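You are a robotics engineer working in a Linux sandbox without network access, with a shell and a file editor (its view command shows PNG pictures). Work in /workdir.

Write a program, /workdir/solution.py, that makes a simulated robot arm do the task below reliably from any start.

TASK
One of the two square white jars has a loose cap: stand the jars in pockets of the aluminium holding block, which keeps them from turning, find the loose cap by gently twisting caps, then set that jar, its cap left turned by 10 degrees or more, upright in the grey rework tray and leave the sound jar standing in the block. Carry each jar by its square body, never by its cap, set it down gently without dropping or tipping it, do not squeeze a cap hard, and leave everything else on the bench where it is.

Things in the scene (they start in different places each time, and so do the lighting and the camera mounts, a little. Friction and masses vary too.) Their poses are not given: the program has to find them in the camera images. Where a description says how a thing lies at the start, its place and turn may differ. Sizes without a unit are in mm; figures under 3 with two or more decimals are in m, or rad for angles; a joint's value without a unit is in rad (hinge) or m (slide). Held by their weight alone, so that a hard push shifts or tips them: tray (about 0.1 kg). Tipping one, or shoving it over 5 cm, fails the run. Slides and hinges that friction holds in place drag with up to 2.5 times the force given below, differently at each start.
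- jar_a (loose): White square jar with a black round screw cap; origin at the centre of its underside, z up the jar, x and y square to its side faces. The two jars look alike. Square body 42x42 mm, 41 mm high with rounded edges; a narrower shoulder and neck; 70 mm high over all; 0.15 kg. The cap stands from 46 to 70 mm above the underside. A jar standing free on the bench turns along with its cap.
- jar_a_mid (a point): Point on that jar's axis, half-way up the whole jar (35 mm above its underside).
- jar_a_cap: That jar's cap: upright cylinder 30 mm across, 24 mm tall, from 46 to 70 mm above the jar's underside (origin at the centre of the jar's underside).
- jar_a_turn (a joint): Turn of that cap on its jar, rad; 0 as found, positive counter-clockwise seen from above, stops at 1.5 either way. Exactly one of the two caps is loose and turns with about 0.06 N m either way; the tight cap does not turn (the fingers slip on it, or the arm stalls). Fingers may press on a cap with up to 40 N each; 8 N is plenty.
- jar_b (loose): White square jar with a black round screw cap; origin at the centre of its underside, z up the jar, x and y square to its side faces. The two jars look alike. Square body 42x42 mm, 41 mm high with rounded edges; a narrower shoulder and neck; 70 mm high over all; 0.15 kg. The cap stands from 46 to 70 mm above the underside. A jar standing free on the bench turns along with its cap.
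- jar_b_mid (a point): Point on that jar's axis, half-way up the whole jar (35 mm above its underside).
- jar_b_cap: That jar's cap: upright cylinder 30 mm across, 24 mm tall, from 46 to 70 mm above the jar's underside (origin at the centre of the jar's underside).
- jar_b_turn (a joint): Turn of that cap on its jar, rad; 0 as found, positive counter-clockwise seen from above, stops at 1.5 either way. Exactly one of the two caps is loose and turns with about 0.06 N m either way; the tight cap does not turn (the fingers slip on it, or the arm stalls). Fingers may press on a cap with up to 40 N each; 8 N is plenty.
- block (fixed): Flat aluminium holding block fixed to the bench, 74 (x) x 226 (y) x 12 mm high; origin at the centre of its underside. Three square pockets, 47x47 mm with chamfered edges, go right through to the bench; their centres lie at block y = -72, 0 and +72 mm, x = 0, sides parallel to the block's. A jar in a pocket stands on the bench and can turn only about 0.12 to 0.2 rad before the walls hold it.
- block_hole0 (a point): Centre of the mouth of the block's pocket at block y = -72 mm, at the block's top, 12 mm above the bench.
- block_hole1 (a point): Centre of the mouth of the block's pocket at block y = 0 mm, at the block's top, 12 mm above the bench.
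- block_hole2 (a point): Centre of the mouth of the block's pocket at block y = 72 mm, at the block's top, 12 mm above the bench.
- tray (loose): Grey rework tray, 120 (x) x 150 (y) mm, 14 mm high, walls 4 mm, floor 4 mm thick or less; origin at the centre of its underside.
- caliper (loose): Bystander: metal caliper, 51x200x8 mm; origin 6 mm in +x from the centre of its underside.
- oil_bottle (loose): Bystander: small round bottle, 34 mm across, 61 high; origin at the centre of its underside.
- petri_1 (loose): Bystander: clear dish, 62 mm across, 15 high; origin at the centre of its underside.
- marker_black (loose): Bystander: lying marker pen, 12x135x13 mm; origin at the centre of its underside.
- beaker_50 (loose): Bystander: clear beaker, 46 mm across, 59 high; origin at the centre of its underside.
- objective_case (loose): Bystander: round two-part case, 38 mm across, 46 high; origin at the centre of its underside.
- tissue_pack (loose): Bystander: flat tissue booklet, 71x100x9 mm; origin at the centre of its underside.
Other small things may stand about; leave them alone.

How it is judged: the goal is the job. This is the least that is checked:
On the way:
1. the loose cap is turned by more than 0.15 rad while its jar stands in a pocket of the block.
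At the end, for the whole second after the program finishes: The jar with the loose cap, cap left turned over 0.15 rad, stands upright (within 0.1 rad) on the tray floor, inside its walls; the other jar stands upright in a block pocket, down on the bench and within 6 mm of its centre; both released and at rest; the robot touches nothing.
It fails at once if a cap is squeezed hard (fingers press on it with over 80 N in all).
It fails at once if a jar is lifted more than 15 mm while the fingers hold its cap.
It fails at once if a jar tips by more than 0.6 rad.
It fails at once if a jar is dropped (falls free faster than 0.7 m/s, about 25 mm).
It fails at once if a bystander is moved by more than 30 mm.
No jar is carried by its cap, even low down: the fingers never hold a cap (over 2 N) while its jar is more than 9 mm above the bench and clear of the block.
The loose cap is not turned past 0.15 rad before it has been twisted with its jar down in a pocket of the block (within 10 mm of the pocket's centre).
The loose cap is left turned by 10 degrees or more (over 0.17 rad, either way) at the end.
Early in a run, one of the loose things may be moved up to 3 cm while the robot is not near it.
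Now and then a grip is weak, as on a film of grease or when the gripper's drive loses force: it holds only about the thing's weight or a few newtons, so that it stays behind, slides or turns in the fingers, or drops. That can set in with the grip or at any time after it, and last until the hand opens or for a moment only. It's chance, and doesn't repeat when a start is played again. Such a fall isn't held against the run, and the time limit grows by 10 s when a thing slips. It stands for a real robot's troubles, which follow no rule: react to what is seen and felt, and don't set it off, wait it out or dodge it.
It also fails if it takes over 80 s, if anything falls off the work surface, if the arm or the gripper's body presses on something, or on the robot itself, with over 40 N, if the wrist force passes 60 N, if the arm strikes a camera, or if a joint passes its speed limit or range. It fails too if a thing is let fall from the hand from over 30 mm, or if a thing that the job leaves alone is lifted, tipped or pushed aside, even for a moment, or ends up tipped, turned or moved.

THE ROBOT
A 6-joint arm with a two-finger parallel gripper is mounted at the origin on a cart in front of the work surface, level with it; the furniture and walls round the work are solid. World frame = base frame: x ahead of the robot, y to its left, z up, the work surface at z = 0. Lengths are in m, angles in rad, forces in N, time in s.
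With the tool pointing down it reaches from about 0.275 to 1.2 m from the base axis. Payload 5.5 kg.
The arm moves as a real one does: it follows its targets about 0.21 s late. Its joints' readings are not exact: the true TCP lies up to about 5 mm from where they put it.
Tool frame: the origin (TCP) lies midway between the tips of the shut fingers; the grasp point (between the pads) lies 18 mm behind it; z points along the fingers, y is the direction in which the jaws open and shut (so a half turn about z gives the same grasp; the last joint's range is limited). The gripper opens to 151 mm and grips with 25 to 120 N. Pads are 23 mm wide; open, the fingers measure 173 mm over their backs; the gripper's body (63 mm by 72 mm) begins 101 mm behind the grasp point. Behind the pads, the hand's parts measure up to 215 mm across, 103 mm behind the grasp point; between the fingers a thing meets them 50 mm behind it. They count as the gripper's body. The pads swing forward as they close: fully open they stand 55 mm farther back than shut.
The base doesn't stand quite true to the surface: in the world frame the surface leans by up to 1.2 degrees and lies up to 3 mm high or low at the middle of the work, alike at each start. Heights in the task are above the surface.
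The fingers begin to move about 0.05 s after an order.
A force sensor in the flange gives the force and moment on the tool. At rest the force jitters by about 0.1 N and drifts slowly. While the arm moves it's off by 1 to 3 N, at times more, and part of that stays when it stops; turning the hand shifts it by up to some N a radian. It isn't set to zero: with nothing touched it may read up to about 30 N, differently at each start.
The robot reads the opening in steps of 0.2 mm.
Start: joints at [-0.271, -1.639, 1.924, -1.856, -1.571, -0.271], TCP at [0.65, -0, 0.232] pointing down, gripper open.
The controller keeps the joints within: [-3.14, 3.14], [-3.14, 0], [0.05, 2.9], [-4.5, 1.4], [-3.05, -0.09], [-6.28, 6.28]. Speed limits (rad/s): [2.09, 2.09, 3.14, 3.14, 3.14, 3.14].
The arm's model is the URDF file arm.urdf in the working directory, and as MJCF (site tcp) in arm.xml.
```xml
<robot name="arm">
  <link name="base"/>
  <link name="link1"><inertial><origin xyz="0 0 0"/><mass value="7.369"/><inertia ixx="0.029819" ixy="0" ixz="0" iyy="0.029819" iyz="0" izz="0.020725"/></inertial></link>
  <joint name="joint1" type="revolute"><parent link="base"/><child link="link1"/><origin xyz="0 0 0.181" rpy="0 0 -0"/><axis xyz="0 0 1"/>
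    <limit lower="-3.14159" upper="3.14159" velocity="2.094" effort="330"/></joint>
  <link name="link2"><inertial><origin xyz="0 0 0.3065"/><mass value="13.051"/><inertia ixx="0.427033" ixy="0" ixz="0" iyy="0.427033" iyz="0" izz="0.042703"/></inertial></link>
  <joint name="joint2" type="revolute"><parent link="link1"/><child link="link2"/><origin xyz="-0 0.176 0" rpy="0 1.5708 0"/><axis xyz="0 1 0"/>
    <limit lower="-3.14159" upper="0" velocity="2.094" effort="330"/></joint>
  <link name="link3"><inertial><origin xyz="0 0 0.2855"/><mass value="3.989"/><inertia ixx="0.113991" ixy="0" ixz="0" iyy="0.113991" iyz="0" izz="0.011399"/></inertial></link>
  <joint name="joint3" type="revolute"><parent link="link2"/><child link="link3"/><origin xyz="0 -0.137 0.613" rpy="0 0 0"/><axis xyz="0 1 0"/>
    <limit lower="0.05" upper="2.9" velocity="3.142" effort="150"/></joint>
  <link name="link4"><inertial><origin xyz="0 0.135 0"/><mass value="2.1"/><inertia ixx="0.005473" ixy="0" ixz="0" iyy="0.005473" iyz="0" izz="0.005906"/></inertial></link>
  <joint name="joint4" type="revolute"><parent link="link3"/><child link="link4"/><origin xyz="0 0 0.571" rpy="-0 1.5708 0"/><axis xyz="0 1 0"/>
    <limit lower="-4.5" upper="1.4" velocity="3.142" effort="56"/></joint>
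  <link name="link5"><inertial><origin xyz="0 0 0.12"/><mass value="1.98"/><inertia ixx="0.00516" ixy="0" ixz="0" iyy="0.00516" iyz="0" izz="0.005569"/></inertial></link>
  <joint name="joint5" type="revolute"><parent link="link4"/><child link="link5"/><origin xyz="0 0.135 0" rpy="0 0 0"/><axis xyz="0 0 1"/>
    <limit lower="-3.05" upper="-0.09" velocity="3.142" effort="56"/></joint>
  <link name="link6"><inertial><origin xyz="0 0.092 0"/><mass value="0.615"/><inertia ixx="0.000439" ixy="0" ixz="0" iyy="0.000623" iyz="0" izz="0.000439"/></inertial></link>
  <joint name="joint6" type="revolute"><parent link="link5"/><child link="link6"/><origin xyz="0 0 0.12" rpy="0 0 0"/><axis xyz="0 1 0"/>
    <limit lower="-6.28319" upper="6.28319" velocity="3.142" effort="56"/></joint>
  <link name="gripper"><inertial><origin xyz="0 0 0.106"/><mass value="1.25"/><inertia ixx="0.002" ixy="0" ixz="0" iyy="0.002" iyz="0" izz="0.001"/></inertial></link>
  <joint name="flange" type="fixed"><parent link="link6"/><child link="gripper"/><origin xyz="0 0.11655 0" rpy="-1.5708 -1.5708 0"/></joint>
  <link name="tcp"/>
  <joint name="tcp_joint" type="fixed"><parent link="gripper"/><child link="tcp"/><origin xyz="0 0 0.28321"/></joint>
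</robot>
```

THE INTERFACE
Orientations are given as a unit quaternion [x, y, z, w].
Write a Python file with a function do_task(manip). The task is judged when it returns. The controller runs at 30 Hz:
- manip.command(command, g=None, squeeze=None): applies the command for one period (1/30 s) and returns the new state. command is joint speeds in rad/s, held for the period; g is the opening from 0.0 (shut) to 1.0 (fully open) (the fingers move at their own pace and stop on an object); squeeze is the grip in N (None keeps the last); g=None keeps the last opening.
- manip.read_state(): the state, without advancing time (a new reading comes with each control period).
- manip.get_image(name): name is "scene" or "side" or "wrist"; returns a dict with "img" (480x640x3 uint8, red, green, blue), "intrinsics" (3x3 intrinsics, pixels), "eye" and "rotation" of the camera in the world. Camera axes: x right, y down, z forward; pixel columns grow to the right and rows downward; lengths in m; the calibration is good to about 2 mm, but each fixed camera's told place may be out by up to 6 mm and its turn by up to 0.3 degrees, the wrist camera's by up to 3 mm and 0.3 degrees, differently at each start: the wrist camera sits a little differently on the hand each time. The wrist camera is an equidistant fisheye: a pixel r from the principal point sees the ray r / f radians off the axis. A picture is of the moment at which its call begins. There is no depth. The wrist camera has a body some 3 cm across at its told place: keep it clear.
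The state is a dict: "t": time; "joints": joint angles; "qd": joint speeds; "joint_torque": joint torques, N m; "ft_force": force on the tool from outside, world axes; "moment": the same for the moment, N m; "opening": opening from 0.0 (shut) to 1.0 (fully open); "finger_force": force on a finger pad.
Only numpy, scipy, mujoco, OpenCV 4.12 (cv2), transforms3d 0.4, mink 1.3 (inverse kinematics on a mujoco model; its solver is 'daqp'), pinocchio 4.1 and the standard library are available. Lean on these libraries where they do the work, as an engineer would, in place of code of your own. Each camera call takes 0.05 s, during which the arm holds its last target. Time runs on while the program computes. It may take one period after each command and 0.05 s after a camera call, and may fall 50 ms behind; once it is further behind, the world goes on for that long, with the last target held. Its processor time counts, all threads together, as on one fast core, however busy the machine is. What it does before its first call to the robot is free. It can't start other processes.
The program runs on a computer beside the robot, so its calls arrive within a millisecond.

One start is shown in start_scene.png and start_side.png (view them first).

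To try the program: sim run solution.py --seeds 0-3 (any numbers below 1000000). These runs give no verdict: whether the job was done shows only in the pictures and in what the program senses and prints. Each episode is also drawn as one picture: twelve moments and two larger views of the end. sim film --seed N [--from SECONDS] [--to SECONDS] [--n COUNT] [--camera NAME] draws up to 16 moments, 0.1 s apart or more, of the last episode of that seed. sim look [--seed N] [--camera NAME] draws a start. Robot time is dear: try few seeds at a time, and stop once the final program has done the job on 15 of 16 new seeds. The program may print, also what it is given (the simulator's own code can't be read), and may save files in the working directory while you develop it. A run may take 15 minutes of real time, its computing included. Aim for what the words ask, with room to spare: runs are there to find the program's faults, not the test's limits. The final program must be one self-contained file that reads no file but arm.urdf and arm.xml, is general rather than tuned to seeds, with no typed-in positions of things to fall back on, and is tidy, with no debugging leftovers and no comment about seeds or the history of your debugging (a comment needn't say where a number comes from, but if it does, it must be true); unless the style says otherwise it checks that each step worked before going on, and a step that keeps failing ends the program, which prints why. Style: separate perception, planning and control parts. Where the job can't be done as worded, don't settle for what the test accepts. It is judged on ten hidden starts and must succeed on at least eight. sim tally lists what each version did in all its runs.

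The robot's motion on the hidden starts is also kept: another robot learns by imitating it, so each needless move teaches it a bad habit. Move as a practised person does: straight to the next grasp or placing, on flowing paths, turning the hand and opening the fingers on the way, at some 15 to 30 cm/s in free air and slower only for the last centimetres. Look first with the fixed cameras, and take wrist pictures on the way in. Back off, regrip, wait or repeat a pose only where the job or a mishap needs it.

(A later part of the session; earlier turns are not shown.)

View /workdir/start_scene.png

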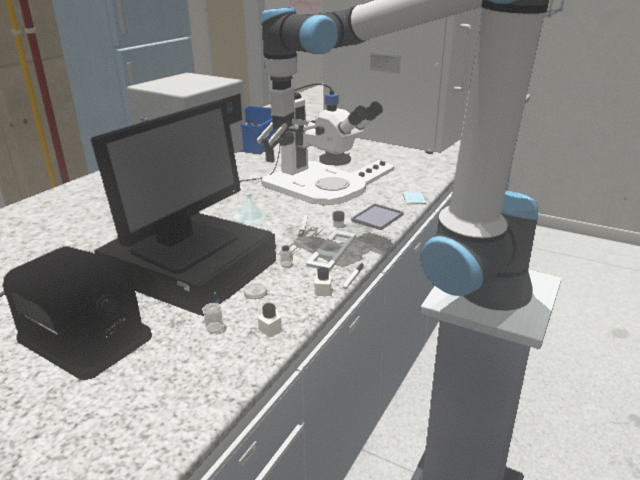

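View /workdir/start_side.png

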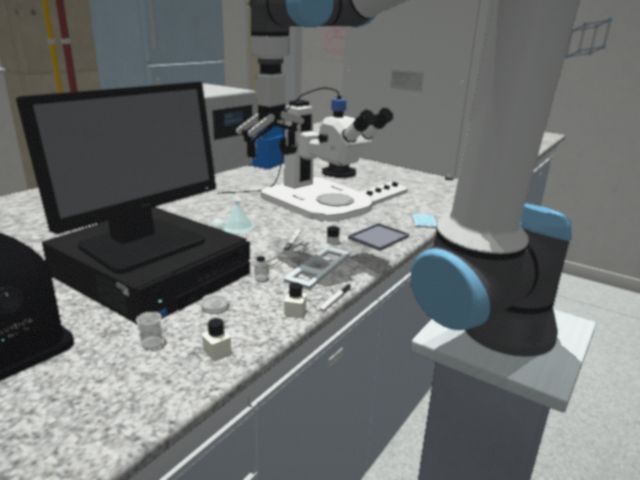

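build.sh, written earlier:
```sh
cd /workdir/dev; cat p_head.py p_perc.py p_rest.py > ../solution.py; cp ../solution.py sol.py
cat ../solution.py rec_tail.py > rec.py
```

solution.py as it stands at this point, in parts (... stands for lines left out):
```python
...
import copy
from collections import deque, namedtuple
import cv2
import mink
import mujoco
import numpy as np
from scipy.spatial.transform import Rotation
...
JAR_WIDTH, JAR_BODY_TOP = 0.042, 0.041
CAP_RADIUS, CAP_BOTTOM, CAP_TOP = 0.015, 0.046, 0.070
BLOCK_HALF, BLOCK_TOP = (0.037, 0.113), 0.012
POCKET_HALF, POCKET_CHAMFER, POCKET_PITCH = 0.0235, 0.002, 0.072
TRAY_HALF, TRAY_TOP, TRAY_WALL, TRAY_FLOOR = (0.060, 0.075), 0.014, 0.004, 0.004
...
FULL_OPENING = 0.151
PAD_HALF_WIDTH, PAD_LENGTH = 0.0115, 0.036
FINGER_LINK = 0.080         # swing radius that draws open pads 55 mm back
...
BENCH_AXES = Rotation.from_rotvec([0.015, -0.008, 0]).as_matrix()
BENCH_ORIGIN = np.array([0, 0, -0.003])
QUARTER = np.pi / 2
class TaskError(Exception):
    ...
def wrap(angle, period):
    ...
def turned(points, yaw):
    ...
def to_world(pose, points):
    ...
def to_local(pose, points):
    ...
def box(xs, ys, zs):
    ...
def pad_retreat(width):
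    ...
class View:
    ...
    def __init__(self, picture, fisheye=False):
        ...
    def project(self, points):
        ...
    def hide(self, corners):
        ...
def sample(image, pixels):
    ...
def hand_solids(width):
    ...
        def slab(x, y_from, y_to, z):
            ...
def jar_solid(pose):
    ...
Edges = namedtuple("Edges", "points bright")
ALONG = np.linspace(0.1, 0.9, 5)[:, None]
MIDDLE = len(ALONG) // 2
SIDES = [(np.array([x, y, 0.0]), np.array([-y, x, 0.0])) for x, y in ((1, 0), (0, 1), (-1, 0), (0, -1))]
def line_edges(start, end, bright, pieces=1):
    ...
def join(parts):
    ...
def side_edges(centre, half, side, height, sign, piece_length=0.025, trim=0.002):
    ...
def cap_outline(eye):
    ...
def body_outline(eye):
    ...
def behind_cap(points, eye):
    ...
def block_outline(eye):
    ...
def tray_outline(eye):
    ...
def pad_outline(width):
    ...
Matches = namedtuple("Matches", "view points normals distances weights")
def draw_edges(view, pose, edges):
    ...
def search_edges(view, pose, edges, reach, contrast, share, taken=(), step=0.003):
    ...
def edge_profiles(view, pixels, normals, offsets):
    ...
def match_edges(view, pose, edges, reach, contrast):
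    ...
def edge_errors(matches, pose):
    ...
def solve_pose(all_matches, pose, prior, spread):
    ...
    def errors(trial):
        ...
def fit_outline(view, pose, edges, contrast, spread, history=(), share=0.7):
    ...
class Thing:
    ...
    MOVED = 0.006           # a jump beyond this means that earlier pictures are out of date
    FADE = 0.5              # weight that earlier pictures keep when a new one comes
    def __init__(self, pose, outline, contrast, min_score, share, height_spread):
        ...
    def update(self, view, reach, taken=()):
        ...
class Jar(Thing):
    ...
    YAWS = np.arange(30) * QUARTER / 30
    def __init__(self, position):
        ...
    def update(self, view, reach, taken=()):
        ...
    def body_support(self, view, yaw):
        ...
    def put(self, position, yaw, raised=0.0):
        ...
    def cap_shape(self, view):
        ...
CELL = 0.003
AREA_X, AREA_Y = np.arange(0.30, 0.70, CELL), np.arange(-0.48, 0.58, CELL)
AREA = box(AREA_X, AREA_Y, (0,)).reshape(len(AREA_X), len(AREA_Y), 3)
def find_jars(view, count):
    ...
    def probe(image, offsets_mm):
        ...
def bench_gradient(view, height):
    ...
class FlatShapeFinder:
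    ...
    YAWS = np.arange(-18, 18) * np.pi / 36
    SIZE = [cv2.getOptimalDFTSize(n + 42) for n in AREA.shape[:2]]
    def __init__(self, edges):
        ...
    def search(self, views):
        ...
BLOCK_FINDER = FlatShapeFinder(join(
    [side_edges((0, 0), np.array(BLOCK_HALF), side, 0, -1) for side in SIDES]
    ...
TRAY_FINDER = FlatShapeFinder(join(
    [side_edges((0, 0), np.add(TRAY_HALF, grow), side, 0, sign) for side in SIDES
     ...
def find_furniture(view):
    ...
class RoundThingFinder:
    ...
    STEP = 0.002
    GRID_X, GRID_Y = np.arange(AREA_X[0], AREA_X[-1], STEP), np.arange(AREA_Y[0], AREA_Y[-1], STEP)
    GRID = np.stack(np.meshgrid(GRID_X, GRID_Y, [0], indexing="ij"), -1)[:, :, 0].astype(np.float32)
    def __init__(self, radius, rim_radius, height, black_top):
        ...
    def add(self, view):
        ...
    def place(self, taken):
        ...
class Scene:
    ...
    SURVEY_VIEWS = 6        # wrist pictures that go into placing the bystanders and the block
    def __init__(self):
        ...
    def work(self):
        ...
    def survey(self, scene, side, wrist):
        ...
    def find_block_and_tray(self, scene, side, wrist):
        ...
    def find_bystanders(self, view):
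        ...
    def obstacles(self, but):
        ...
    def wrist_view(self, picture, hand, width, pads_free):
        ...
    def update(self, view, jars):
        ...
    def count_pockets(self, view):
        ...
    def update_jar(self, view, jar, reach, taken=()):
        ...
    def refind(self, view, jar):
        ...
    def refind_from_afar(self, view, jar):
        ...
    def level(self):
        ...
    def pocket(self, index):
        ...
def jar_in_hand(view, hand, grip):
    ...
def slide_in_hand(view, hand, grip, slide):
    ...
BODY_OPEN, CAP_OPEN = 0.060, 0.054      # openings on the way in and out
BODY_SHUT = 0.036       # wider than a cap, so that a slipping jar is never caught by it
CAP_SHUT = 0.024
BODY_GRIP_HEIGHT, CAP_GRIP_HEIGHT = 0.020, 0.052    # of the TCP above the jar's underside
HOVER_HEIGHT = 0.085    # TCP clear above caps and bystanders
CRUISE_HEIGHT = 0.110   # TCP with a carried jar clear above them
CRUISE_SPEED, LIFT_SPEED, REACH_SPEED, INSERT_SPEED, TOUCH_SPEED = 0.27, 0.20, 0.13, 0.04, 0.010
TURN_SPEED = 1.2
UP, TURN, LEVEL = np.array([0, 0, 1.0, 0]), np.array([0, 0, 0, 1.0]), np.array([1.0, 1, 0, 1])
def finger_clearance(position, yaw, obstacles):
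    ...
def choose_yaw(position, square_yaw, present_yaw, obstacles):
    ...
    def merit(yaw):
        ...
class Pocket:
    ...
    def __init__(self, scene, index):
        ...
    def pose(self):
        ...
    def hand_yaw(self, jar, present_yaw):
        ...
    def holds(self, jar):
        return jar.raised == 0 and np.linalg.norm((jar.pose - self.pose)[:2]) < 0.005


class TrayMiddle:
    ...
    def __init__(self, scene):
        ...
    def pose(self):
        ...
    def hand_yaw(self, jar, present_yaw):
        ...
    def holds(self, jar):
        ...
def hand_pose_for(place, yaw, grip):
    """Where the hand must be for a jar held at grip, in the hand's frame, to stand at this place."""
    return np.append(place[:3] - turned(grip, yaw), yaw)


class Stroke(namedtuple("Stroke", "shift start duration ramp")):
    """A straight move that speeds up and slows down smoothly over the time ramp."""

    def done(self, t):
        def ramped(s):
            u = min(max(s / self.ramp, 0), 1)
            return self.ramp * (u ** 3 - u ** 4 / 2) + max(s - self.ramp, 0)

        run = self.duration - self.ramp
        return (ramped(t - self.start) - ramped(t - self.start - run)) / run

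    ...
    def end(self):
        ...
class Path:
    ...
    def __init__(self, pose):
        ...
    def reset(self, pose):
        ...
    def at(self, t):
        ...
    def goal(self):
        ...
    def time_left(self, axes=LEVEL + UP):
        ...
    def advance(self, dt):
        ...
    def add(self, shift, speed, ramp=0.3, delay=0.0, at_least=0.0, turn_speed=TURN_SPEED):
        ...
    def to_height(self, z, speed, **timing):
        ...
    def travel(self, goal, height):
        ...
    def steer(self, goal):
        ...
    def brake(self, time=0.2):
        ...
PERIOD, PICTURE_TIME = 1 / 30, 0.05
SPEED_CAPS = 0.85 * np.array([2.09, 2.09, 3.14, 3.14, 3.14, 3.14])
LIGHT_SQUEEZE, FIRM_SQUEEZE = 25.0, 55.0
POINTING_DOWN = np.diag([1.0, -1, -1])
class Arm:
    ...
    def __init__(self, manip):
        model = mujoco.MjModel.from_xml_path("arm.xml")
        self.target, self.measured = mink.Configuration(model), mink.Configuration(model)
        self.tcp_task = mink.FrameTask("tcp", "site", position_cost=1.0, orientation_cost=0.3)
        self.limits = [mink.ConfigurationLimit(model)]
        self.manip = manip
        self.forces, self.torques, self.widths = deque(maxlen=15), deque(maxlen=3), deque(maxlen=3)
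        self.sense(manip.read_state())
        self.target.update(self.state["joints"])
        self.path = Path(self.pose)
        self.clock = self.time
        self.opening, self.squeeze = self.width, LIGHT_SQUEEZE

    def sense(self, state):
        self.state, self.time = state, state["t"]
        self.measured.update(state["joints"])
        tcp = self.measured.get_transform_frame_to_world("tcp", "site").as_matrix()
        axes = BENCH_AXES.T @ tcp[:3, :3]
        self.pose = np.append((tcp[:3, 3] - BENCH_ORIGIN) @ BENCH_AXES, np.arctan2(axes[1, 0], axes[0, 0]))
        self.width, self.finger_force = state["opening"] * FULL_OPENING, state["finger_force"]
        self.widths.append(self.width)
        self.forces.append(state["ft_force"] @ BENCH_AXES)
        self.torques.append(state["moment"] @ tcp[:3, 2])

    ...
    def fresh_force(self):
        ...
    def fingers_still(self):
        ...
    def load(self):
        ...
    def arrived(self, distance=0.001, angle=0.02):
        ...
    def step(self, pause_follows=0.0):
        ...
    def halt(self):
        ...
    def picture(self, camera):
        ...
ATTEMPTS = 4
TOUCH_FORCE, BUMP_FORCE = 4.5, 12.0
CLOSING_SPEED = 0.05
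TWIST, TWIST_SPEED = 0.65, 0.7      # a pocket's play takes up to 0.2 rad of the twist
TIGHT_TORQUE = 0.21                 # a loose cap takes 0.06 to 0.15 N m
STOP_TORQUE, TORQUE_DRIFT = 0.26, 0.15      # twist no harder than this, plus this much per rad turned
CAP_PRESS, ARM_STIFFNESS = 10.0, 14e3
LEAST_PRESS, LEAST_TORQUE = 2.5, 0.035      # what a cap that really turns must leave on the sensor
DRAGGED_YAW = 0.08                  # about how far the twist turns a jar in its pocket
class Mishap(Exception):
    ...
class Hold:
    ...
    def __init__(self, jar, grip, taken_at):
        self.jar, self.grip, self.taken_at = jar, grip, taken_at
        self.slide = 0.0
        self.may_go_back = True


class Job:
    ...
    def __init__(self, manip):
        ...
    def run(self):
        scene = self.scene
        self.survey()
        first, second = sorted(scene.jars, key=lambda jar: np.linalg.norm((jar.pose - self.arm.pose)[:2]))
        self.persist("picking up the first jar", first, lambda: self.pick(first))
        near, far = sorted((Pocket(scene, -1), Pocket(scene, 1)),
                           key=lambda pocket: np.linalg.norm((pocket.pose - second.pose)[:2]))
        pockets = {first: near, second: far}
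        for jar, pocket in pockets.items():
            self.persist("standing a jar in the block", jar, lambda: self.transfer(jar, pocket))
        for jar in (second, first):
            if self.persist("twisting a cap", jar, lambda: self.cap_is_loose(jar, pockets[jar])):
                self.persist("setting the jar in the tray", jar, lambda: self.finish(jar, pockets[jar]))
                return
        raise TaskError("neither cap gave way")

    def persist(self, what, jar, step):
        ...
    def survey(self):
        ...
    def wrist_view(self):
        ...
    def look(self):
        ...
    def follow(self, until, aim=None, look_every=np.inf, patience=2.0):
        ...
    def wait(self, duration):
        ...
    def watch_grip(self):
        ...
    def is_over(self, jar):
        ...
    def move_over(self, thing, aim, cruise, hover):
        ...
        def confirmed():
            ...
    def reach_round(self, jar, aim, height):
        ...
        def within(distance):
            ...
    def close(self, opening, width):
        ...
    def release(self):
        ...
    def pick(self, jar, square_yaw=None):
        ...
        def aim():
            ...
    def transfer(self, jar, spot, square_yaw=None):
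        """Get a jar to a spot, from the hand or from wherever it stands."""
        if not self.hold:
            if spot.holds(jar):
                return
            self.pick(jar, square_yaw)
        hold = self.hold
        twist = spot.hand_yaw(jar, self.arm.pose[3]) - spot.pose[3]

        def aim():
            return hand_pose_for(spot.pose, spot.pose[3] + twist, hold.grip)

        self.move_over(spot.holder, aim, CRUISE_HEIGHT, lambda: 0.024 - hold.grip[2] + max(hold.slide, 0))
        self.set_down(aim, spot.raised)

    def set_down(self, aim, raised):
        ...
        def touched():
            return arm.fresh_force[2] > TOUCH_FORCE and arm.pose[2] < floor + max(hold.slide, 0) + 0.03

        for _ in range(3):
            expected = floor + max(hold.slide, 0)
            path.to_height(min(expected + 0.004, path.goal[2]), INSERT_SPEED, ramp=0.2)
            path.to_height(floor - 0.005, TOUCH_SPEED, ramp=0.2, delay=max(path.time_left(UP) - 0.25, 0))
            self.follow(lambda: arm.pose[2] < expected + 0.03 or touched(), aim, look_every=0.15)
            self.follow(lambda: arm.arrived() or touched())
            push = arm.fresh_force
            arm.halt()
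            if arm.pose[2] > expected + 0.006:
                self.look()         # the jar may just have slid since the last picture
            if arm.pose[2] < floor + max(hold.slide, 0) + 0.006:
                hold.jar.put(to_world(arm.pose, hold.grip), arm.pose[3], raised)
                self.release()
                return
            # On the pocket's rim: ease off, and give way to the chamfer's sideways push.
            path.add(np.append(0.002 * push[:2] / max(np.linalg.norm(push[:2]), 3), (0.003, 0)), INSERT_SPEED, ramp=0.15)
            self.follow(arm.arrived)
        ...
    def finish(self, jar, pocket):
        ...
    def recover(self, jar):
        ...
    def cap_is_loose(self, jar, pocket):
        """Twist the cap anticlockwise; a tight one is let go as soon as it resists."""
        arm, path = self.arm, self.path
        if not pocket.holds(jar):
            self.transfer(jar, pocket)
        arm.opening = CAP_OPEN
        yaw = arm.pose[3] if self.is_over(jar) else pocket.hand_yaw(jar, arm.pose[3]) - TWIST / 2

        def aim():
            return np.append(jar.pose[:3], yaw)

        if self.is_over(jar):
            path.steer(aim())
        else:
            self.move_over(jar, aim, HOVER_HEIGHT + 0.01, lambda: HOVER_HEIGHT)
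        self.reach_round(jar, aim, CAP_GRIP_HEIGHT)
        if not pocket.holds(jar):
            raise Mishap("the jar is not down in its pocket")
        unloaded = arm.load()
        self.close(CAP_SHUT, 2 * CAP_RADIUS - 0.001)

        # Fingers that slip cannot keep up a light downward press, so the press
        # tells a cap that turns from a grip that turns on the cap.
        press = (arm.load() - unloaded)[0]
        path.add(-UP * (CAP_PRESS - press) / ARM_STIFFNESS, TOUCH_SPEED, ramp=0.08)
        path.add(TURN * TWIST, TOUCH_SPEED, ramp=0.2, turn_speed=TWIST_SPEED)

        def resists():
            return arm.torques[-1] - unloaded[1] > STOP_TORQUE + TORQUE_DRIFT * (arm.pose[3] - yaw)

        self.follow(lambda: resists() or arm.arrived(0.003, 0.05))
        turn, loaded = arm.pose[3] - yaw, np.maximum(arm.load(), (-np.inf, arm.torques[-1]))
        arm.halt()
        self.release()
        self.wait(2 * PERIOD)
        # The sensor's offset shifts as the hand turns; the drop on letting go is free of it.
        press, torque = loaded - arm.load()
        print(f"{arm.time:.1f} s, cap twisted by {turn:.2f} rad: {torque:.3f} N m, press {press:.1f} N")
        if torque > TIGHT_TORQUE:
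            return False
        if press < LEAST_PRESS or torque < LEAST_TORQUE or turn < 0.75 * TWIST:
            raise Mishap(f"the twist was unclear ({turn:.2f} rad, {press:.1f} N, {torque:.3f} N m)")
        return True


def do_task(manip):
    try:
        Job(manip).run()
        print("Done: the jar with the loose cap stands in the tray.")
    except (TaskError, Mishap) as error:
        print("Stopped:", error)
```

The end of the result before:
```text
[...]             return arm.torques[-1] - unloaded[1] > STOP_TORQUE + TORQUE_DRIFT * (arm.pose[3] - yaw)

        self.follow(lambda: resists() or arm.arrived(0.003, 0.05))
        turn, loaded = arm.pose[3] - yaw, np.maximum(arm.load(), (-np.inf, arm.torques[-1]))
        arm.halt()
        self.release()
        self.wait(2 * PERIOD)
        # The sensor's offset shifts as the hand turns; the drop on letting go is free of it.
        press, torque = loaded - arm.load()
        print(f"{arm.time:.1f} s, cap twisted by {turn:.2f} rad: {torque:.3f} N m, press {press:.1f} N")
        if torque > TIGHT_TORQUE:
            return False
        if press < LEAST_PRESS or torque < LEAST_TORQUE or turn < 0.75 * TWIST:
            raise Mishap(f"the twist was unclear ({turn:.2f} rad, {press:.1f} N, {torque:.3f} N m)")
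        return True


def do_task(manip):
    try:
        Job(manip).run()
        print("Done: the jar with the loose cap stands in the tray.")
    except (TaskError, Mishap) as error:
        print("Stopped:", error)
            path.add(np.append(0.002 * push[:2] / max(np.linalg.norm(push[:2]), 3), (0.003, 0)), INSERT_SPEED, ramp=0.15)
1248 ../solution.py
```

```bash
cd /workdir/dev; python - <<'E'
def sub(t,a,b):
    assert a in t, a
    return t.replace(a,b)
r=open('p_rest.py').read()
r=sub(r,'''        turn, loaded = arm.pose[3] - yaw, np.maximum(arm.load(), (-np.inf, arm.torques[-1]))
''','''        turn, loaded = arm.pose[3] - yaw, arm.load()
        if resists():
            loaded[1] = arm.torques[-1]
''')
r=sub(r,'''            path.add(np.append(0.002 * push[:2] / max(np.linalg.norm(push[:2]), 3), (0.003, 0)), INSERT_SPEED, ramp=0.15)
''','''            aside = 0.002 * push[:2] / max(np.linalg.norm(push[:2]), 3)
            path.add(np.append(aside, (0.003, 0)), INSERT_SPEED, ramp=0.15)
''')
r=sub(r,"(jar.pose - self.pose)[:2]) < 0.005","(jar.pose - self.pose)[:2]) < 0.006")
r=sub(r,'''        for jar in (second, first):
            if self.persist("twisting a cap", jar, lambda: self.cap_is_loose(jar, pockets[jar])):
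                self.persist("setting the jar in the tray", jar, lambda: self.finish(jar, pockets[jar]))
                return
''','''        for jar, other in ((second, first), (first, second)):
            if self.persist("twisting a cap", jar, lambda: self.cap_is_loose(jar, pockets[jar])):
                self.persist("setting the jar in the tray", jar, lambda: self.finish(jar, pockets[jar]))
                if not pockets[other].holds(other):
                    raise TaskError("the sound jar no longer stands in its pocket")
                return
''')
r=r.replace("twist = spot.hand_yaw","yaw_on_spot = spot.hand_yaw").replace("spot.pose[3] + twist","spot.pose[3] + yaw_on_spot")
r=sub(r,'''        self.sense(manip.read_state())
        self.target.update(self.state["joints"])''','''        self.sense(manip.read_state())
        self.target.update(self.measured.q)''')
r=sub(r,'self.state, self.time = state, state["t"]','self.time = state["t"]')
r=sub(r,'''    def done(self, t):
''','''    def done(self, t):
        """The share of the shift that is made by time t."""
''')
r=sub(r,'''        self.slide = 0.0
        self.may_go_back = True
''','''        self.slide = 0.0            # how far it has slid down since
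        self.may_go_back = True     # the hand is still over the place where it stood
''')
r=sub(r,"    except (TaskError, Mishap) as error:","    except TaskError as error:")
open('p_rest.py','w').write(r)
E
sh build.sh; sed -n '1,/^# PLANNING/p' ../solution.py
```

```text
"""Find the jar with the loose cap and set it in the rework tray.

Both jars are stood in the end pockets of the holding block, their caps are
twisted while the wrist moment is watched, and the jar whose cap gives way is
carried to the tray.

Parts: PERCEPTION (pictures -> poses), PLANNING (poses -> grasps and paths),
CONTROL (paths -> joint speeds) and the TASK, which ties them together.
A pose is an array [x, y, z, yaw] in the bench frame, which is the world frame
levelled with the work surface. Units are m, rad, N and s.
"""
import copy
from collections import deque, namedtuple

import cv2
import mink
import mujoco
import numpy as np
from scipy.spatial.transform import Rotation

cv2.setNumThreads(1)

# Things
JAR_WIDTH, JAR_BODY_TOP = 0.042, 0.041
CAP_RADIUS, CAP_BOTTOM, CAP_TOP = 0.015, 0.046, 0.070
BLOCK_HALF, BLOCK_TOP = (0.037, 0.113), 0.012
POCKET_HALF, POCKET_CHAMFER, POCKET_PITCH = 0.0235, 0.002, 0.072
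TRAY_HALF, TRAY_TOP, TRAY_WALL, TRAY_FLOOR = (0.060, 0.075), 0.014, 0.004, 0.004

# Hand
FULL_OPENING = 0.151
PAD_HALF_WIDTH, PAD_LENGTH = 0.0115, 0.036
FINGER_LINK = 0.080         # swing radius that draws open pads 55 mm back

# Lean of the work surface against the robot's base, measured from wrist pictures.
BENCH_AXES = Rotation.from_rotvec([0.015, -0.008, 0]).as_matrix()
BENCH_ORIGIN = np.array([0, 0, -0.003])

QUARTER = np.pi / 2


class TaskError(Exception):
    """A step has failed for good."""


def wrap(angle, period):
    """The equivalent of an angle that lies nearest to zero."""
    return (angle + period / 2) % period - period / 2


def turned(points, yaw):
    """3-D points turned about z."""
    c, s = np.cos(yaw), np.sin(yaw)
    return np.asarray(points) @ np.array([[c, s, 0], [-s, c, 0], [0, 0, 1]])


def to_world(pose, points):
    return turned(points, pose[3]) + pose[:3]


def to_local(pose, points):
    return turned(points - pose[:3], -pose[3])


def box(xs, ys, zs):
    return np.array([(x, y, z) for x in xs for y in ys for z in zs])


def pad_retreat(width):
    """How far above the TCP the finger tips stand at this opening."""
    return FINGER_LINK - np.sqrt(FINGER_LINK ** 2 - (width / 2) ** 2)


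# =============================================================================
# PERCEPTION
# =============================================================================

class View:
    """One calibrated picture, with a mask of the pixels that are not hidden."""

    def __init__(self, picture, fisheye=False):
        self.grey = cv2.cvtColor(picture["img"], cv2.COLOR_RGB2GRAY).astype(np.float32)
        self.log = cv2.log(self.grey + 20)
        self.intrinsics = np.asarray(picture["intrinsics"])
        self.eye = (picture["eye"] - BENCH_ORIGIN) @ BENCH_AXES
        self.axes = BENCH_AXES.T @ Rotation.from_quat(picture["rotation"]).as_matrix()
        self.fisheye = fisheye
        self.clear = np.zeros(self.grey.shape, np.uint8)
        self.clear[4:-4, 4:-4] = 1

    def project(self, points):
        p = (points - self.eye) @ self.axes
        if self.fisheye:
            radius = np.hypot(p[..., 0], p[..., 1]) + 1e-12
            scale = np.arctan2(radius, p[..., 2]) / radius
        else:
            scale = 1 / p[..., 2]
        return p[..., :2] * scale[..., None] * np.diag(self.intrinsics)[:2] + self.intrinsics[:2, 2]

    def hide(self, corners):
        """Mask out a convex solid that stands in the way."""
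        hull = cv2.convexHull(np.round(self.project(corners)).astype(np.int32))
        cv2.fillConvexPoly(self.clear, hull, 0)


def sample(image, pixels):
    """Bilinear values of an image at an array of pixels; 0 outside it."""
    rows = pixels.reshape(pixels.shape[0], -1, 2).astype(np.float32)
    return cv2.remap(image, rows, None, cv2.INTER_LINEAR).reshape(pixels.shape[:-1])


def hand_solids(width):
    """Convex solids round the hand's parts, from the TCP, z up, jaws along y."""
    tip, pad = pad_retreat(width), width / 2 - 0.002
    solids = [box((-0.03, 0.016), (-0.04, 0.04), (0.128, 0.19))]
    for side in (-1, 1):
        def slab(x, y_from, y_to, z):
            return box((-x, x), (side * y_from, side * y_to), (z,))
        solids.append(np.vstack([slab(0.014, pad, pad + 0.015, tip), slab(0.014, pad, pad + 0.02, tip + 0.045)]))
        solids.append(np.vstack([slab(0.019, pad + 0.006, pad + 0.041, tip + 0.05), slab(0.022, 0.006, 0.042, 0.135)]))
    return solids


def jar_solid(pose):
    half = JAR_WIDTH / 2 + 0.003
    return to_world(pose, np.vstack([box((-half, half), (-half, half), (0, JAR_BODY_TOP)),
                                     box((-0.017, 0.017), (-0.017, 0.017), (CAP_TOP,))]))


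# ---- Outlines: the edges that a thing shows to an eye given in its own frame.

# Short pieces of edge: points (piece, sample, 3), and for each piece a
# direction across it that points to the brighter side.
Edges = namedtuple("Edges", "points bright")
ALONG = np.linspace(0.1, 0.9, 5)[:, None]
MIDDLE = len(ALONG) // 2
SIDES = [(np.array([x, y, 0.0]), np.array([-y, x, 0.0])) for x, y in ((1, 0), (0, 1), (-1, 0), (0, -1))]


def line_edges(start, end, bright, pieces=1):
    steps = (np.arange(pieces)[:, None, None] + ALONG) / pieces
    return Edges(start + steps * (np.asarray(end) - start), np.tile(bright, (pieces, 1)))


def join(parts):
    return Edges(*(np.concatenate(field) for field in zip(*parts)))


def side_edges(centre, half, side, height, sign, piece_length=0.025, trim=0.002):
    """One side of a level rectangle; sign is +1 if it is brighter outside."""
    out, along = side
    middle = np.array([*centre, height]) + out * (np.abs(out[:2]) @ half)
    length = np.abs(along[:2]) @ half - trim
    return line_edges(middle - along * length, middle + along * length, sign * out,
                      max(1, round(2 * length / piece_length)))


def cap_outline(eye):
    """The black cap's silhouette: near half of the lower rim, far half of the upper."""
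    angle = np.pi / 8 * (np.arange(16)[:, None] + ALONG.T) + np.arctan2(eye[1], eye[0]) - QUARTER
    radial = np.stack([np.cos(angle), np.sin(angle), np.zeros_like(angle)], -1)
    points = (CAP_RADIUS + 0.0002) * radial        # sizes as they show in the pictures
    points[:8, :, 2], points[8:, :, 2] = CAP_BOTTOM - 0.0015, CAP_TOP - 0.0025
    return Edges(points, radial[:, MIDDLE])


def body_outline(eye):
    """The square body's top edges, and the foot of each face that the eye sees; three pieces to a line."""
    half = np.full(2, JAR_WIDTH / 2)
    tops = [side_edges((0, 0), half - 0.0005, side, JAR_BODY_TOP - 0.001, -1, 0.011, 0.004) for side in SIDES]
    feet = [side_edges((0, 0), half, side, 0.001, -1, 0.011, 0.004) for side in SIDES if side[0] @ eye > JAR_WIDTH]
    return join(tops + feet)


def behind_cap(points, eye):
    """Which points of a jar its cap hides from the eye."""
    heights = np.linspace(CAP_BOTTOM, CAP_TOP, 3)[:, None]
    rays = points + (eye - points) * ((heights - points[:, 2]) / (eye[2] - points[:, 2]))[..., None]
    return (np.hypot(rays[..., 0], rays[..., 1]) < CAP_RADIUS + 0.002).any(0)


def block_outline(eye):
    """The bright top face; where a pocket's wall shows, the chamfer's lower edge is the clearer."""
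    parts = [side_edges((0, 0), np.array(BLOCK_HALF), side, BLOCK_TOP, -1) for side in SIDES]
    for y in (-POCKET_PITCH, 0, POCKET_PITCH):
        for side in SIDES:
            wall_shows = POCKET_HALF - side[0] @ (eye - (0, y, 0)) > 0.15 * eye[2]
            chamfer = POCKET_CHAMFER * wall_shows
            half = np.full(2, POCKET_HALF + POCKET_CHAMFER - chamfer)
            parts.append(side_edges((0, y), half, side, BLOCK_TOP - chamfer, 1))
    return join(parts)


def tray_outline(eye):
    """The dark tray's silhouette: the foot of the walls that face the eye, the top of the others."""
    half = np.array(TRAY_HALF)
    faces = [side[0] @ eye > np.abs(side[0][:2]) @ half for side in SIDES]
    return join([side_edges((0, 0), half, side, 0 if facing else TRAY_TOP, 1)
                 for side, facing in zip(SIDES, faces)])


def pad_outline(width):
    """The black pads' tips: the gripping edge and the front edge of each."""
    tip = pad_retreat(width)
    parts = []
    for side in (-1, 1):
        y = side * width / 2
        parts.append(line_edges(np.array([0.010, y, tip]), (-0.010, y, tip), (0, -side, 0), 2))
        parts.append(line_edges(np.array([PAD_HALF_WIDTH, y + side * 0.004, tip]),
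                                (PAD_HALF_WIDTH, y + side * 0.008, tip), (1, 0, 0)))
    return join(parts)


# ---- Fitting outlines to pictures.

# Edges found in a view: model point, picture normal, distance along it, weight.
Matches = namedtuple("Matches", "view points normals distances weights")


def draw_edges(view, pose, edges):
    """Pixels of an outline, and unit normals in the picture towards the brighter side."""
    points = to_world(pose, edges.points)
    pixels = view.project(points)
    normals = (pixels[:, -1] - pixels[:, 0])[:, ::-1] * (1, -1)
    across = view.project(points[:, 0] + 1e-4 * turned(edges.bright, pose[3])) - pixels[:, 0]
    normals *= (np.sign((normals * across).sum(1)) / (np.linalg.norm(normals, axis=1) + 1e-9))[:, None]
    return pixels, normals


def search_edges(view, pose, edges, reach, contrast, share, taken=(), step=0.003):
    """Slide an outline over the bench, past the places taken; returns the best pose and its score.

    The score is 1 at most, and falls if less than this share of the outline is in sight.
    """
    _, normals = draw_edges(view, pose, edges)
    steps = np.arange(-reach, reach + step / 2, step)
    shifts = box(steps, steps, (0,))
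    for place in taken:
        shifts = shifts[np.linalg.norm(pose[:2] + shifts[:, :2] - place, axis=1) > 0.03]
    if not len(shifts):
        return pose, 0.0
    pixels = view.project(to_world(pose, edges.points[:, 1::2]) + shifts[:, None, None])
    gap = 0.7 * step * view.intrinsics[0, 0] / np.linalg.norm(view.eye - pose[:3]) + 1
    rise = sample(view.log, pixels + gap * normals[:, None]) - sample(view.log, pixels - gap * normals[:, None])
    clear = sample(view.clear, pixels)
    scores = (np.tanh(rise / contrast) * clear).sum((1, 2)) / np.maximum(clear.sum((1, 2)), share * clear[0].size)
    best = scores.argmax()
    return pose + np.append(shifts[best], 0), scores[best]


def edge_profiles(view, pixels, normals, offsets):
    """Relative rise in brightness across each piece of edge, at each offset along its normal."""
    at = pixels[:, :, None] + offsets[:, None] * normals[:, None, None]
    half = 0.75 * normals[:, None, None]
    ahead, behind = sample(view.grey, at + half).mean(1), sample(view.grey, at - half).mean(1)
    level = (ahead + behind).mean(1, keepdims=True) / 2 + 20
    return (ahead - behind) / level * sample(view.clear, pixels).min(1)[:, None]


def match_edges(view, pose, edges, reach, contrast):
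    """Find each piece of edge within reach pixels of where the pose puts it."""
    pixels, normals = draw_edges(view, pose, edges)
    offsets = np.arange(-reach, reach + 0.25, 0.5)
    rise = edge_profiles(view, pixels, normals, offsets)
    rows, peak = np.arange(len(rise)), rise.argmax(1).clip(1, len(offsets) - 2)
    before, top, after = (rise[rows, peak + k] for k in (-1, 0, 1))
    found = (top >= before) & (top >= after) & (top > contrast / 3)
    offset = offsets[peak] + 0.25 * (before - after) / np.minimum(before - 2 * top + after, -1e-6)
    distances = (pixels[:, MIDDLE] * normals).sum(1) + offset
    return Matches(view, edges.points[found, MIDDLE], normals[found], distances[found],
                   np.minimum(top / contrast, 1)[found])


def edge_errors(matches, pose):
    pixels = matches.view.project(to_world(pose, matches.points))
    return (pixels * matches.normals).sum(1) - matches.distances


def solve_pose(all_matches, pose, prior, spread):
    """Robust Gauss-Newton fit of a pose to matched edges and to a prior with this spread."""
    def errors(trial):
        return np.concatenate([edge_errors(matches, trial) for matches in all_matches])

    error = errors(pose)
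    jacobian = np.stack([(errors(pose + 1e-5 * axis) - error) / 1e-5 for axis in np.eye(4)], 1)
    weights = np.concatenate([matches.weights for matches in all_matches])
    stiffness = 1 / np.square(spread)
    step = np.zeros(4)
    for scale in (3.0, 1.5, 1.0, 0.7, 0.7):
        weighted = jacobian.T * (weights / (1 + ((error + jacobian @ step) / scale) ** 2))
        step = np.linalg.solve(weighted @ jacobian + np.diag(stiffness),
                               stiffness * (prior - pose) - weighted @ error)
    return pose + step


def fit_outline(view, pose, edges, contrast, spread, history=(), share=0.7):
    """Settle a roughly placed outline on the picture; None if too little of it is found."""
    prior = pose
    for reach in (6, 3, 2):
        matches = match_edges(view, pose, edges, reach, contrast)
        if len(matches.points) < 0.6 * share * len(edges.points):
            return None
        pose = solve_pose([*history, matches], pose, prior, spread)
    return pose, matches


class Thing:
    """A thing on the bench, whose pose is refined with each wrist picture that shows it."""

    MOVED = 0.006           # a jump beyond this means that earlier pictures are out of date
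    FADE = 0.5              # weight that earlier pictures keep when a new one comes

    def __init__(self, pose, outline, contrast, min_score, share, height_spread):
        self.pose = np.array(pose, float)
        self.outline, self.contrast, self.min_score, self.share = outline, contrast, min_score, share
        self.spread = (0.02, 0.02, height_spread, 0.2)
        self.raised = 0.0       # height of its underside above the bench
        self.history = []

    def update(self, view, reach, taken=()):
        """Look for the thing within reach of where it was; True if it is seen."""
        edges = self.outline(to_local(self.pose, view.eye))
        pose, score = search_edges(view, self.pose, edges, reach, 3 * self.contrast, self.share, taken)
        if score < self.min_score:
            return False
        moved = np.linalg.norm((pose - self.pose)[:2]) > self.MOVED
        history = [] if moved else [m._replace(weights=m.weights * self.FADE) for m in self.history[-4:]]
        edges = self.outline(to_local(pose, view.eye))
        fit = fit_outline(view, pose, edges, self.contrast, self.spread, history, self.share)
        if fit is None:
            return False
        self.pose, self.history = fit[0], history + [fit[1]]
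        return True


class Jar(Thing):
    """The cap gives the jar's place; votes from the body's edges give its yaw."""

    YAWS = np.arange(30) * QUARTER / 30

    def __init__(self, position):
        super().__init__([*position, 0, 0], cap_outline, contrast=0.1, min_score=0.75, share=0.7, height_spread=1e-5)
        self.votes = np.zeros(len(self.YAWS))
        self.yaw = 0.0

    def update(self, view, reach, taken=()):
        if not super().update(view, reach, taken):
< truncated lines 348-361 >
...e = to_local(pose, view.eye)
        edges = body_outline(eye)
        rise = edge_profiles(view, *draw_edges(view, pose, edges), np.arange(-2, 2.25, 0.5))
        rise = np.tanh(rise / 0.25) * ~behind_cap(edges.points[:, MIDDLE], eye)[:, None]
        lines = rise.reshape(-1, 3, rise.shape[1]).mean(1)
        return np.square(np.maximum(lines, -0.7 * lines).max(1)).sum()

    def put(self, position, yaw, raised=0.0):
        """Take note that the jar is now somewhere else."""
        self.pose[:2], self.yaw, self.raised, self.history = position[:2], yaw, raised, []

    def cap_shape(self, view):
        """From the cap's size and roundness: its height above the expected one, and the misfit in pixels."""
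        edges = cap_outline(to_local(self.pose, view.eye))
        fit = fit_outline(view, self.pose, edges, self.contrast, (0.02, 0.02, 0.03, 1e-5))
        if fit is None:
            return 0.0, np.inf
        return fit[0][2] - self.pose[2], np.abs(edge_errors(fit[1], fit[0])).mean()


# ---- Finding things anywhere in the work area.

CELL = 0.003
AREA_X, AREA_Y = np.arange(0.30, 0.70, CELL), np.arange(-0.48, 0.58, CELL)
AREA = box(AREA_X, AREA_Y, (0,)).reshape(len(AREA_X), len(AREA_Y), 3)


def find_jars(view, count):
    """Places where a fixed camera sees a black cap over a smooth, bright body."""
    shade = sample(view.log, view.project(AREA + (0, 0, (CAP_BOTTOM + CAP_TOP) / 2)))
    places = AREA[shade < np.median(shade) - 0.4]
    toward = (view.eye - places) * (1, 1, 0)
    toward /= np.linalg.norm(toward, axis=1, keepdims=True)
    axes = np.stack([turned(toward, QUARTER), toward, np.broadcast_to((0, 0, 1), toward.shape)], 1)

    def probe(image, offsets_mm):
        return sample(image, view.project(places[:, None] + np.array(offsets_mm) / 1000 @ axes))

    body = [(across, 18, z) for across in (-13, 0, 13) for z in (8, 18, 30)]
    cap = probe(view.log, [(0, -8, 70), (-10, 0, 68), (10, 0, 68), (0, 15, 62),
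                           (-10, 10, 53), (10, 10, 53), (0, 15, 51)]).max(1)
    below = probe(view.log, body + [(0, 21, 38)]).min(1)
    beside = np.median(probe(view.log, [(-19, 0, 56), (19, 0, 56), (0, -21, 71)]), 1)
    speckle = cv2.blur(np.abs(view.log - cv2.medianBlur(view.log, 5)), (3, 3))
    roughness = np.sort(probe(speckle, body), 1)[:, :6].mean(1)
    scores = np.minimum(below - cap, beside - cap + 0.2) * 0.02 / (roughness + 0.005)
    found = []
    while len(found) < count and scores.max() > 0.4:
        found.append(places[scores.argmax(), :2])
        scores[np.linalg.norm(places[:, :2] - found[-1], axis=1) < JAR_WIDTH] = 0
    return found


def bench_gradient(view, height):
    """Brightness gradient over the work area at this height, levelled to unit length at most."""
    pixels = view.project(AREA + (0, 0, height))
    plan = sample(view.log, pixels)
    gradient = np.stack([cv2.Sobel(plan, -1, 0, 1), cv2.Sobel(plan, -1, 1, 0)]) / 8
    return gradient / (np.hypot(*gradient) + 0.03) * sample(view.clear, pixels)


class FlatShapeFinder:
    """Finds a flat shape at any place and yaw by correlating its edges with the gradient."""

    YAWS = np.arange(-18, 18) * np.pi / 36
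    SIZE = [cv2.getOptimalDFTSize(n + 42) for n in AREA.shape[:2]]

    def __init__(self, edges):
        self.spectra = []
        for yaw in self.YAWS:
            cells = np.round(turned(edges.points, yaw).reshape(-1, 3)[:, :2] / CELL).astype(int)
            bright = np.repeat(turned(edges.bright, yaw), len(ALONG), 0) / len(cells)
            kernels = np.zeros((2, *self.SIZE), np.float32)
            for axis in (0, 1):
                np.add.at(kernels[axis], tuple(cells.T), bright[:, axis])
            self.spectra.append([cv2.dft(kernel) for kernel in kernels])

    def search(self, views):
        """Generator that pauses after each bit of work; returns the best pose and its score."""
        fields = []
        for view in views:
            padded = np.zeros((2, *self.SIZE), np.float32)
            padded[:, :len(AREA_X), :len(AREA_Y)] = bench_gradient(view, 0.01)
            fields.append([cv2.dft(part) for part in padded])
            yield
        best = (-np.inf, None)
        for index, (yaw, kernels) in enumerate(zip(self.YAWS, self.spectra)):
            maps = [cv2.idft(sum(cv2.mulSpectrums(f, k, 0, conjB=True) for f, k in zip(field, kernels)),
                             flags=cv2.DFT_REAL_OUTPUT | cv2.DFT_SCALE)[:len(AREA_X), :len(AREA_Y)]
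                    for field in fields]
            # The first view gives the place; the others may disagree with it by a few cells.
            total = (maps[0] + sum(cv2.dilate(other, np.ones((9, 9))) for other in maps[1:])) / len(maps)
            if total.max() > best[0]:
                best = total.max(), np.append(AREA.reshape(-1, 3)[total.argmax()], yaw)
            if index % 9 == 8:
                yield
        return best[1], best[0]


BLOCK_FINDER = FlatShapeFinder(join(
    [side_edges((0, 0), np.array(BLOCK_HALF), side, 0, -1) for side in SIDES]
    + [side_edges((0, y * POCKET_PITCH), np.full(2, POCKET_HALF), side, 0, 1) for side in SIDES for y in (-1, 0, 1)]))
TRAY_FINDER = FlatShapeFinder(join(
    [side_edges((0, 0), np.add(TRAY_HALF, grow), side, 0, sign) for side in SIDES
     for grow, sign in ((0.003, 1), (-0.007, -0.5))]))


def find_furniture(view):
    """Points along the edges of big black things, such as the computer."""
    shade = sample(view.log, view.project(AREA))
    dark = cv2.morphologyEx((shade < np.median(shade) - 0.8).astype(np.uint8), cv2.MORPH_OPEN, np.ones((21, 21)))
    return AREA[dark > cv2.erode(dark, np.ones((3, 3)))][:, :2]


class RoundThingFinder:
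    """Finds a tall round bystander by its rim, which lines up over views only at its true height."""

    STEP = 0.002
    GRID_X, GRID_Y = np.arange(AREA_X[0], AREA_X[-1], STEP), np.arange(AREA_Y[0], AREA_Y[-1], STEP)
    GRID = np.stack(np.meshgrid(GRID_X, GRID_Y, [0], indexing="ij"), -1)[:, :, 0].astype(np.float32)

    def __init__(self, radius, rim_radius, height, black_top):
        self.radius, self.height, self.black_top = radius, height, black_top
        steps = np.arange(-14, 15) * self.STEP
        ring = steps[:, None] + 1j * steps
        weight = np.exp(-((np.abs(ring) - rim_radius) / self.STEP) ** 2)
        self.kernel = weight / weight.sum() * np.exp(2j * np.angle(ring))
        self.votes = np.zeros(self.GRID.shape[:2], np.float32)

    def add(self, view):
        pixels = view.project(self.GRID + (0, 0, self.height))
        plan = sample(view.log, pixels)
        gx, gy = cv2.Sobel(plan, -1, 0, 1, ksize=1), cv2.Sobel(plan, -1, 1, 0, ksize=1)
        scale = sample(view.clear, pixels) / (gx * gx + gy * gy + 0.04 ** 2)
        roundness = (cv2.filter2D((gx * gx - gy * gy) * scale, -1, self.kernel.real)
                     + cv2.filter2D(2 * gx * gy * scale, -1, self.kernel.imag))
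        black = plan < np.percentile(view.log[::8, ::8], 70) - 0.65
        self.votes += roundness * np.where(black == self.black_top, 1, 0.5)

    def place(self, taken):
        """The best place that lies clear of the places already taken."""
        order = np.argpartition(self.votes.ravel(), -1000)[-1000:]
        places, votes = self.GRID.reshape(-1, 3)[order, :2], self.votes.ravel()[order]
        free = np.linalg.norm(places[:, None] - np.array(taken), axis=2).min(1) > 0.052
        return places[(votes * free).argmax()]


class Scene:
    """What the cameras tell about the bench, kept up to date picture by picture."""

    SURVEY_VIEWS = 6        # wrist pictures that go into placing the bystanders and the block

    def __init__(self):
        self.jars, self.block, self.tray = [], None, None
        self.furniture = np.empty((0, 2))
        self.round_finders = [RoundThingFinder(0.017, 0.011, 0.061, True),      # oil bottle
                              RoundThingFinder(0.023, 0.022, 0.059, False),     # beaker
                              RoundThingFinder(0.019, 0.019, 0.046, True)]      # objective case
        self.bystanders = []
        self.surveyed = 0
        self.mount_errors, self.block_heights, self.pocket_scores = [], [], []
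        self.chores = deque()

    def work(self):
        """Do a little of the slower picture work; called once in each control period."""
        if self.chores and next(self.chores[0], StopIteration) is StopIteration:
            self.chores.popleft()

    def survey(self, scene, side, wrist):
        """First look. The jars are found at once, the rest while the arm is under way."""
        self.jars = [Jar(place) for place in find_jars(scene, 2)]
        if len(self.jars) < 2:
            return False
        self.furniture = find_furniture(scene)
        self.chores.append(self.find_block_and_tray(scene, side, wrist))
        return True

    def find_block_and_tray(self, scene, side, wrist):
        pose, score = yield from BLOCK_FINDER.search([wrist, scene])
        if score < 0.25:
            raise TaskError("the holding block is not to be seen")
        self.block = Thing(pose, block_outline, contrast=0.08, min_score=0.4, share=0.35, height_spread=0.002)
        pose, score = yield from TRAY_FINDER.search([scene, side])
        if score < 0.2:
            raise TaskError("the tray is not to be seen")
        self.tray = Thing(pose, tray_outline, contrast=0.08, min_score=0.55, share=0.55, height_spread=1e-5)

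    def find_bystanders(self, view):
        for finder in self.round_finders:
            finder.add(view)
            yield
        found = []
        for finder in self.round_finders:
            taken = [jar.pose[:2] for jar in self.jars] + [place for place, _ in found]
            found.append((finder.place(taken), finder.radius))
        self.bystanders = found

    def obstacles(self, but):
        """Rows of x, y and radius for the tall things that the fingers must miss."""
        rows = [(*place, radius) for place, radius in self.bystanders]
        rows += [(*jar.pose[:2], JAR_WIDTH / np.sqrt(2)) for jar in self.jars if jar is not but]
        return np.array(rows + [(*point, 0.015) for point in self.furniture])

    def wrist_view(self, picture, hand, width, pads_free):
        """A wrist picture with the hand masked out and the camera's place corrected.

        The pads show where they are, so they give away the error of the camera's mount.
        """
        view = View(picture, fisheye=True)
        if pads_free:
            fit = fit_outline(view, hand, pad_outline(width), 0.3, (0.003, 0.003, 0.002, 1e-5))
            if fit is not None and fit[1].weights.sum() > 5.5:
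                self.mount_errors.append(to_local(hand, fit[0][:3]))
        if self.mount_errors:
            view.eye -= turned(np.median(self.mount_errors, 0), hand[3])
        for solid in hand_solids(width):
            view.hide(to_world(hand, solid))
        return view

    def update(self, view, jars):
        """Refine the poses of these jars, the block and the tray; returns the things seen."""
        if self.surveyed < self.SURVEY_VIEWS:
            self.surveyed += 1
            self.chores.append(self.find_bystanders(copy.deepcopy(view)))
        seen = [jar for jar in jars if self.update_jar(view, jar, 0.039)]
        for jar in jars:
            view.hide(jar_solid(jar.pose))
        if self.block and self.block.update(view, 0.003 if len(self.block.history) > 2 else 0.018):
            seen.append(self.block)
            self.block_heights.append(self.block.pose[2])
            if len(self.pocket_scores) < self.SURVEY_VIEWS:
                self.count_pockets(view)
        if self.tray:
            self.tray.pose[2] = self.level
            if self.tray.update(view, 0.045):
                seen.append(self.tray)
        return seen

    def count_pockets(self, view):
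        """The pockets look alike: gather evidence that the outline does not sit one pocket off."""
        poses = [self.pocket(index) for index in (-1, 0, 1)]
        self.pocket_scores.append([search_edges(view, pose, block_outline(to_local(pose, view.eye)),
                                                0.003, 0.24, 0.6)[1] for pose in poses])
        if len(self.pocket_scores) == self.SURVEY_VIEWS:
            best = np.argmax(np.mean(self.pocket_scores, 0) + (0, 0.05, 0))
            if best != 1:
                self.block.pose, self.block.history = poses[best], []

    def update_jar(self, view, jar, reach, taken=()):
        jar.pose[2] = self.level + jar.raised
        return jar.update(view, reach, [other.pose[:2] for other in self.jars if other is not jar] + list(taken))

    def refind(self, view, jar):
        """Look widely for a jar that has left the hand; True if it is seen standing."""
        if not self.update_jar(view, jar, 0.09, [place for place, _ in self.bystanders]):
            return False
        height, misfit = jar.cap_shape(view)
        if misfit > 0.6 or height < -0.012:
            return False
        if height > 0.007:
            jar.put(jar.pose, jar.yaw, jar.raised + height)
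            return self.update_jar(view, jar, 0.018)
        return True

    def refind_from_afar(self, view, jar):
        """The same with a fixed camera, which takes in the whole work area."""
        others = [other.pose[:2] for other in self.jars if other is not jar] + [p for p, _ in self.bystanders]
        places = [p for p in find_jars(view, 3) if np.linalg.norm(p - np.array(others), axis=1).min() > 0.045]
        if places:
            jar.put(places[0], jar.yaw)
        return bool(places)

    @property
    def level(self):
        """Height of the bench as the arm's readings have it; the block shows it best."""
        return np.mean(self.block_heights) if self.block_heights else 0.0

    def pocket(self, index):
        """Pose of a pocket's floor; index is -1, 0 or 1 along the block."""
        return np.append(to_world(self.block.pose, (0, index * POCKET_PITCH, 0)), self.block.pose[3])


def jar_in_hand(view, hand, grip):
    """Where the held jar shows in the hand's frame if it hangs as high as grip says; None if unseen."""
    expected = np.append(to_world(hand, grip), hand[3])
    edges = cap_outline(to_local(expected, view.eye))
    pose, score = search_edges(view, expected, edges, 0.009, 0.3, 0.7)
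    fit = fit_outline(view, pose, edges, 0.1, (0.01, 0.01, 1e-5, 1e-5)) if score > 0.45 else None
    return None if fit is None else to_local(hand, fit[0][:3])


def slide_in_hand(view, hand, grip, slide):
    """How far the jar has slid down from grip, given a guess. The slanting view shows it as a shift."""
    shown = jar_in_hand(view, hand, grip - (0, 0, slide))
    if shown is None:
        return slide
    sight = to_local(hand, view.eye) - shown - (0, 0, (CAP_BOTTOM + CAP_TOP) / 2)
    return float(np.clip(slide + (shown[0] - grip[0]) * sight[2] / sight[0], -0.01, 0.025))


# =============================================================================
# PLANNING
```

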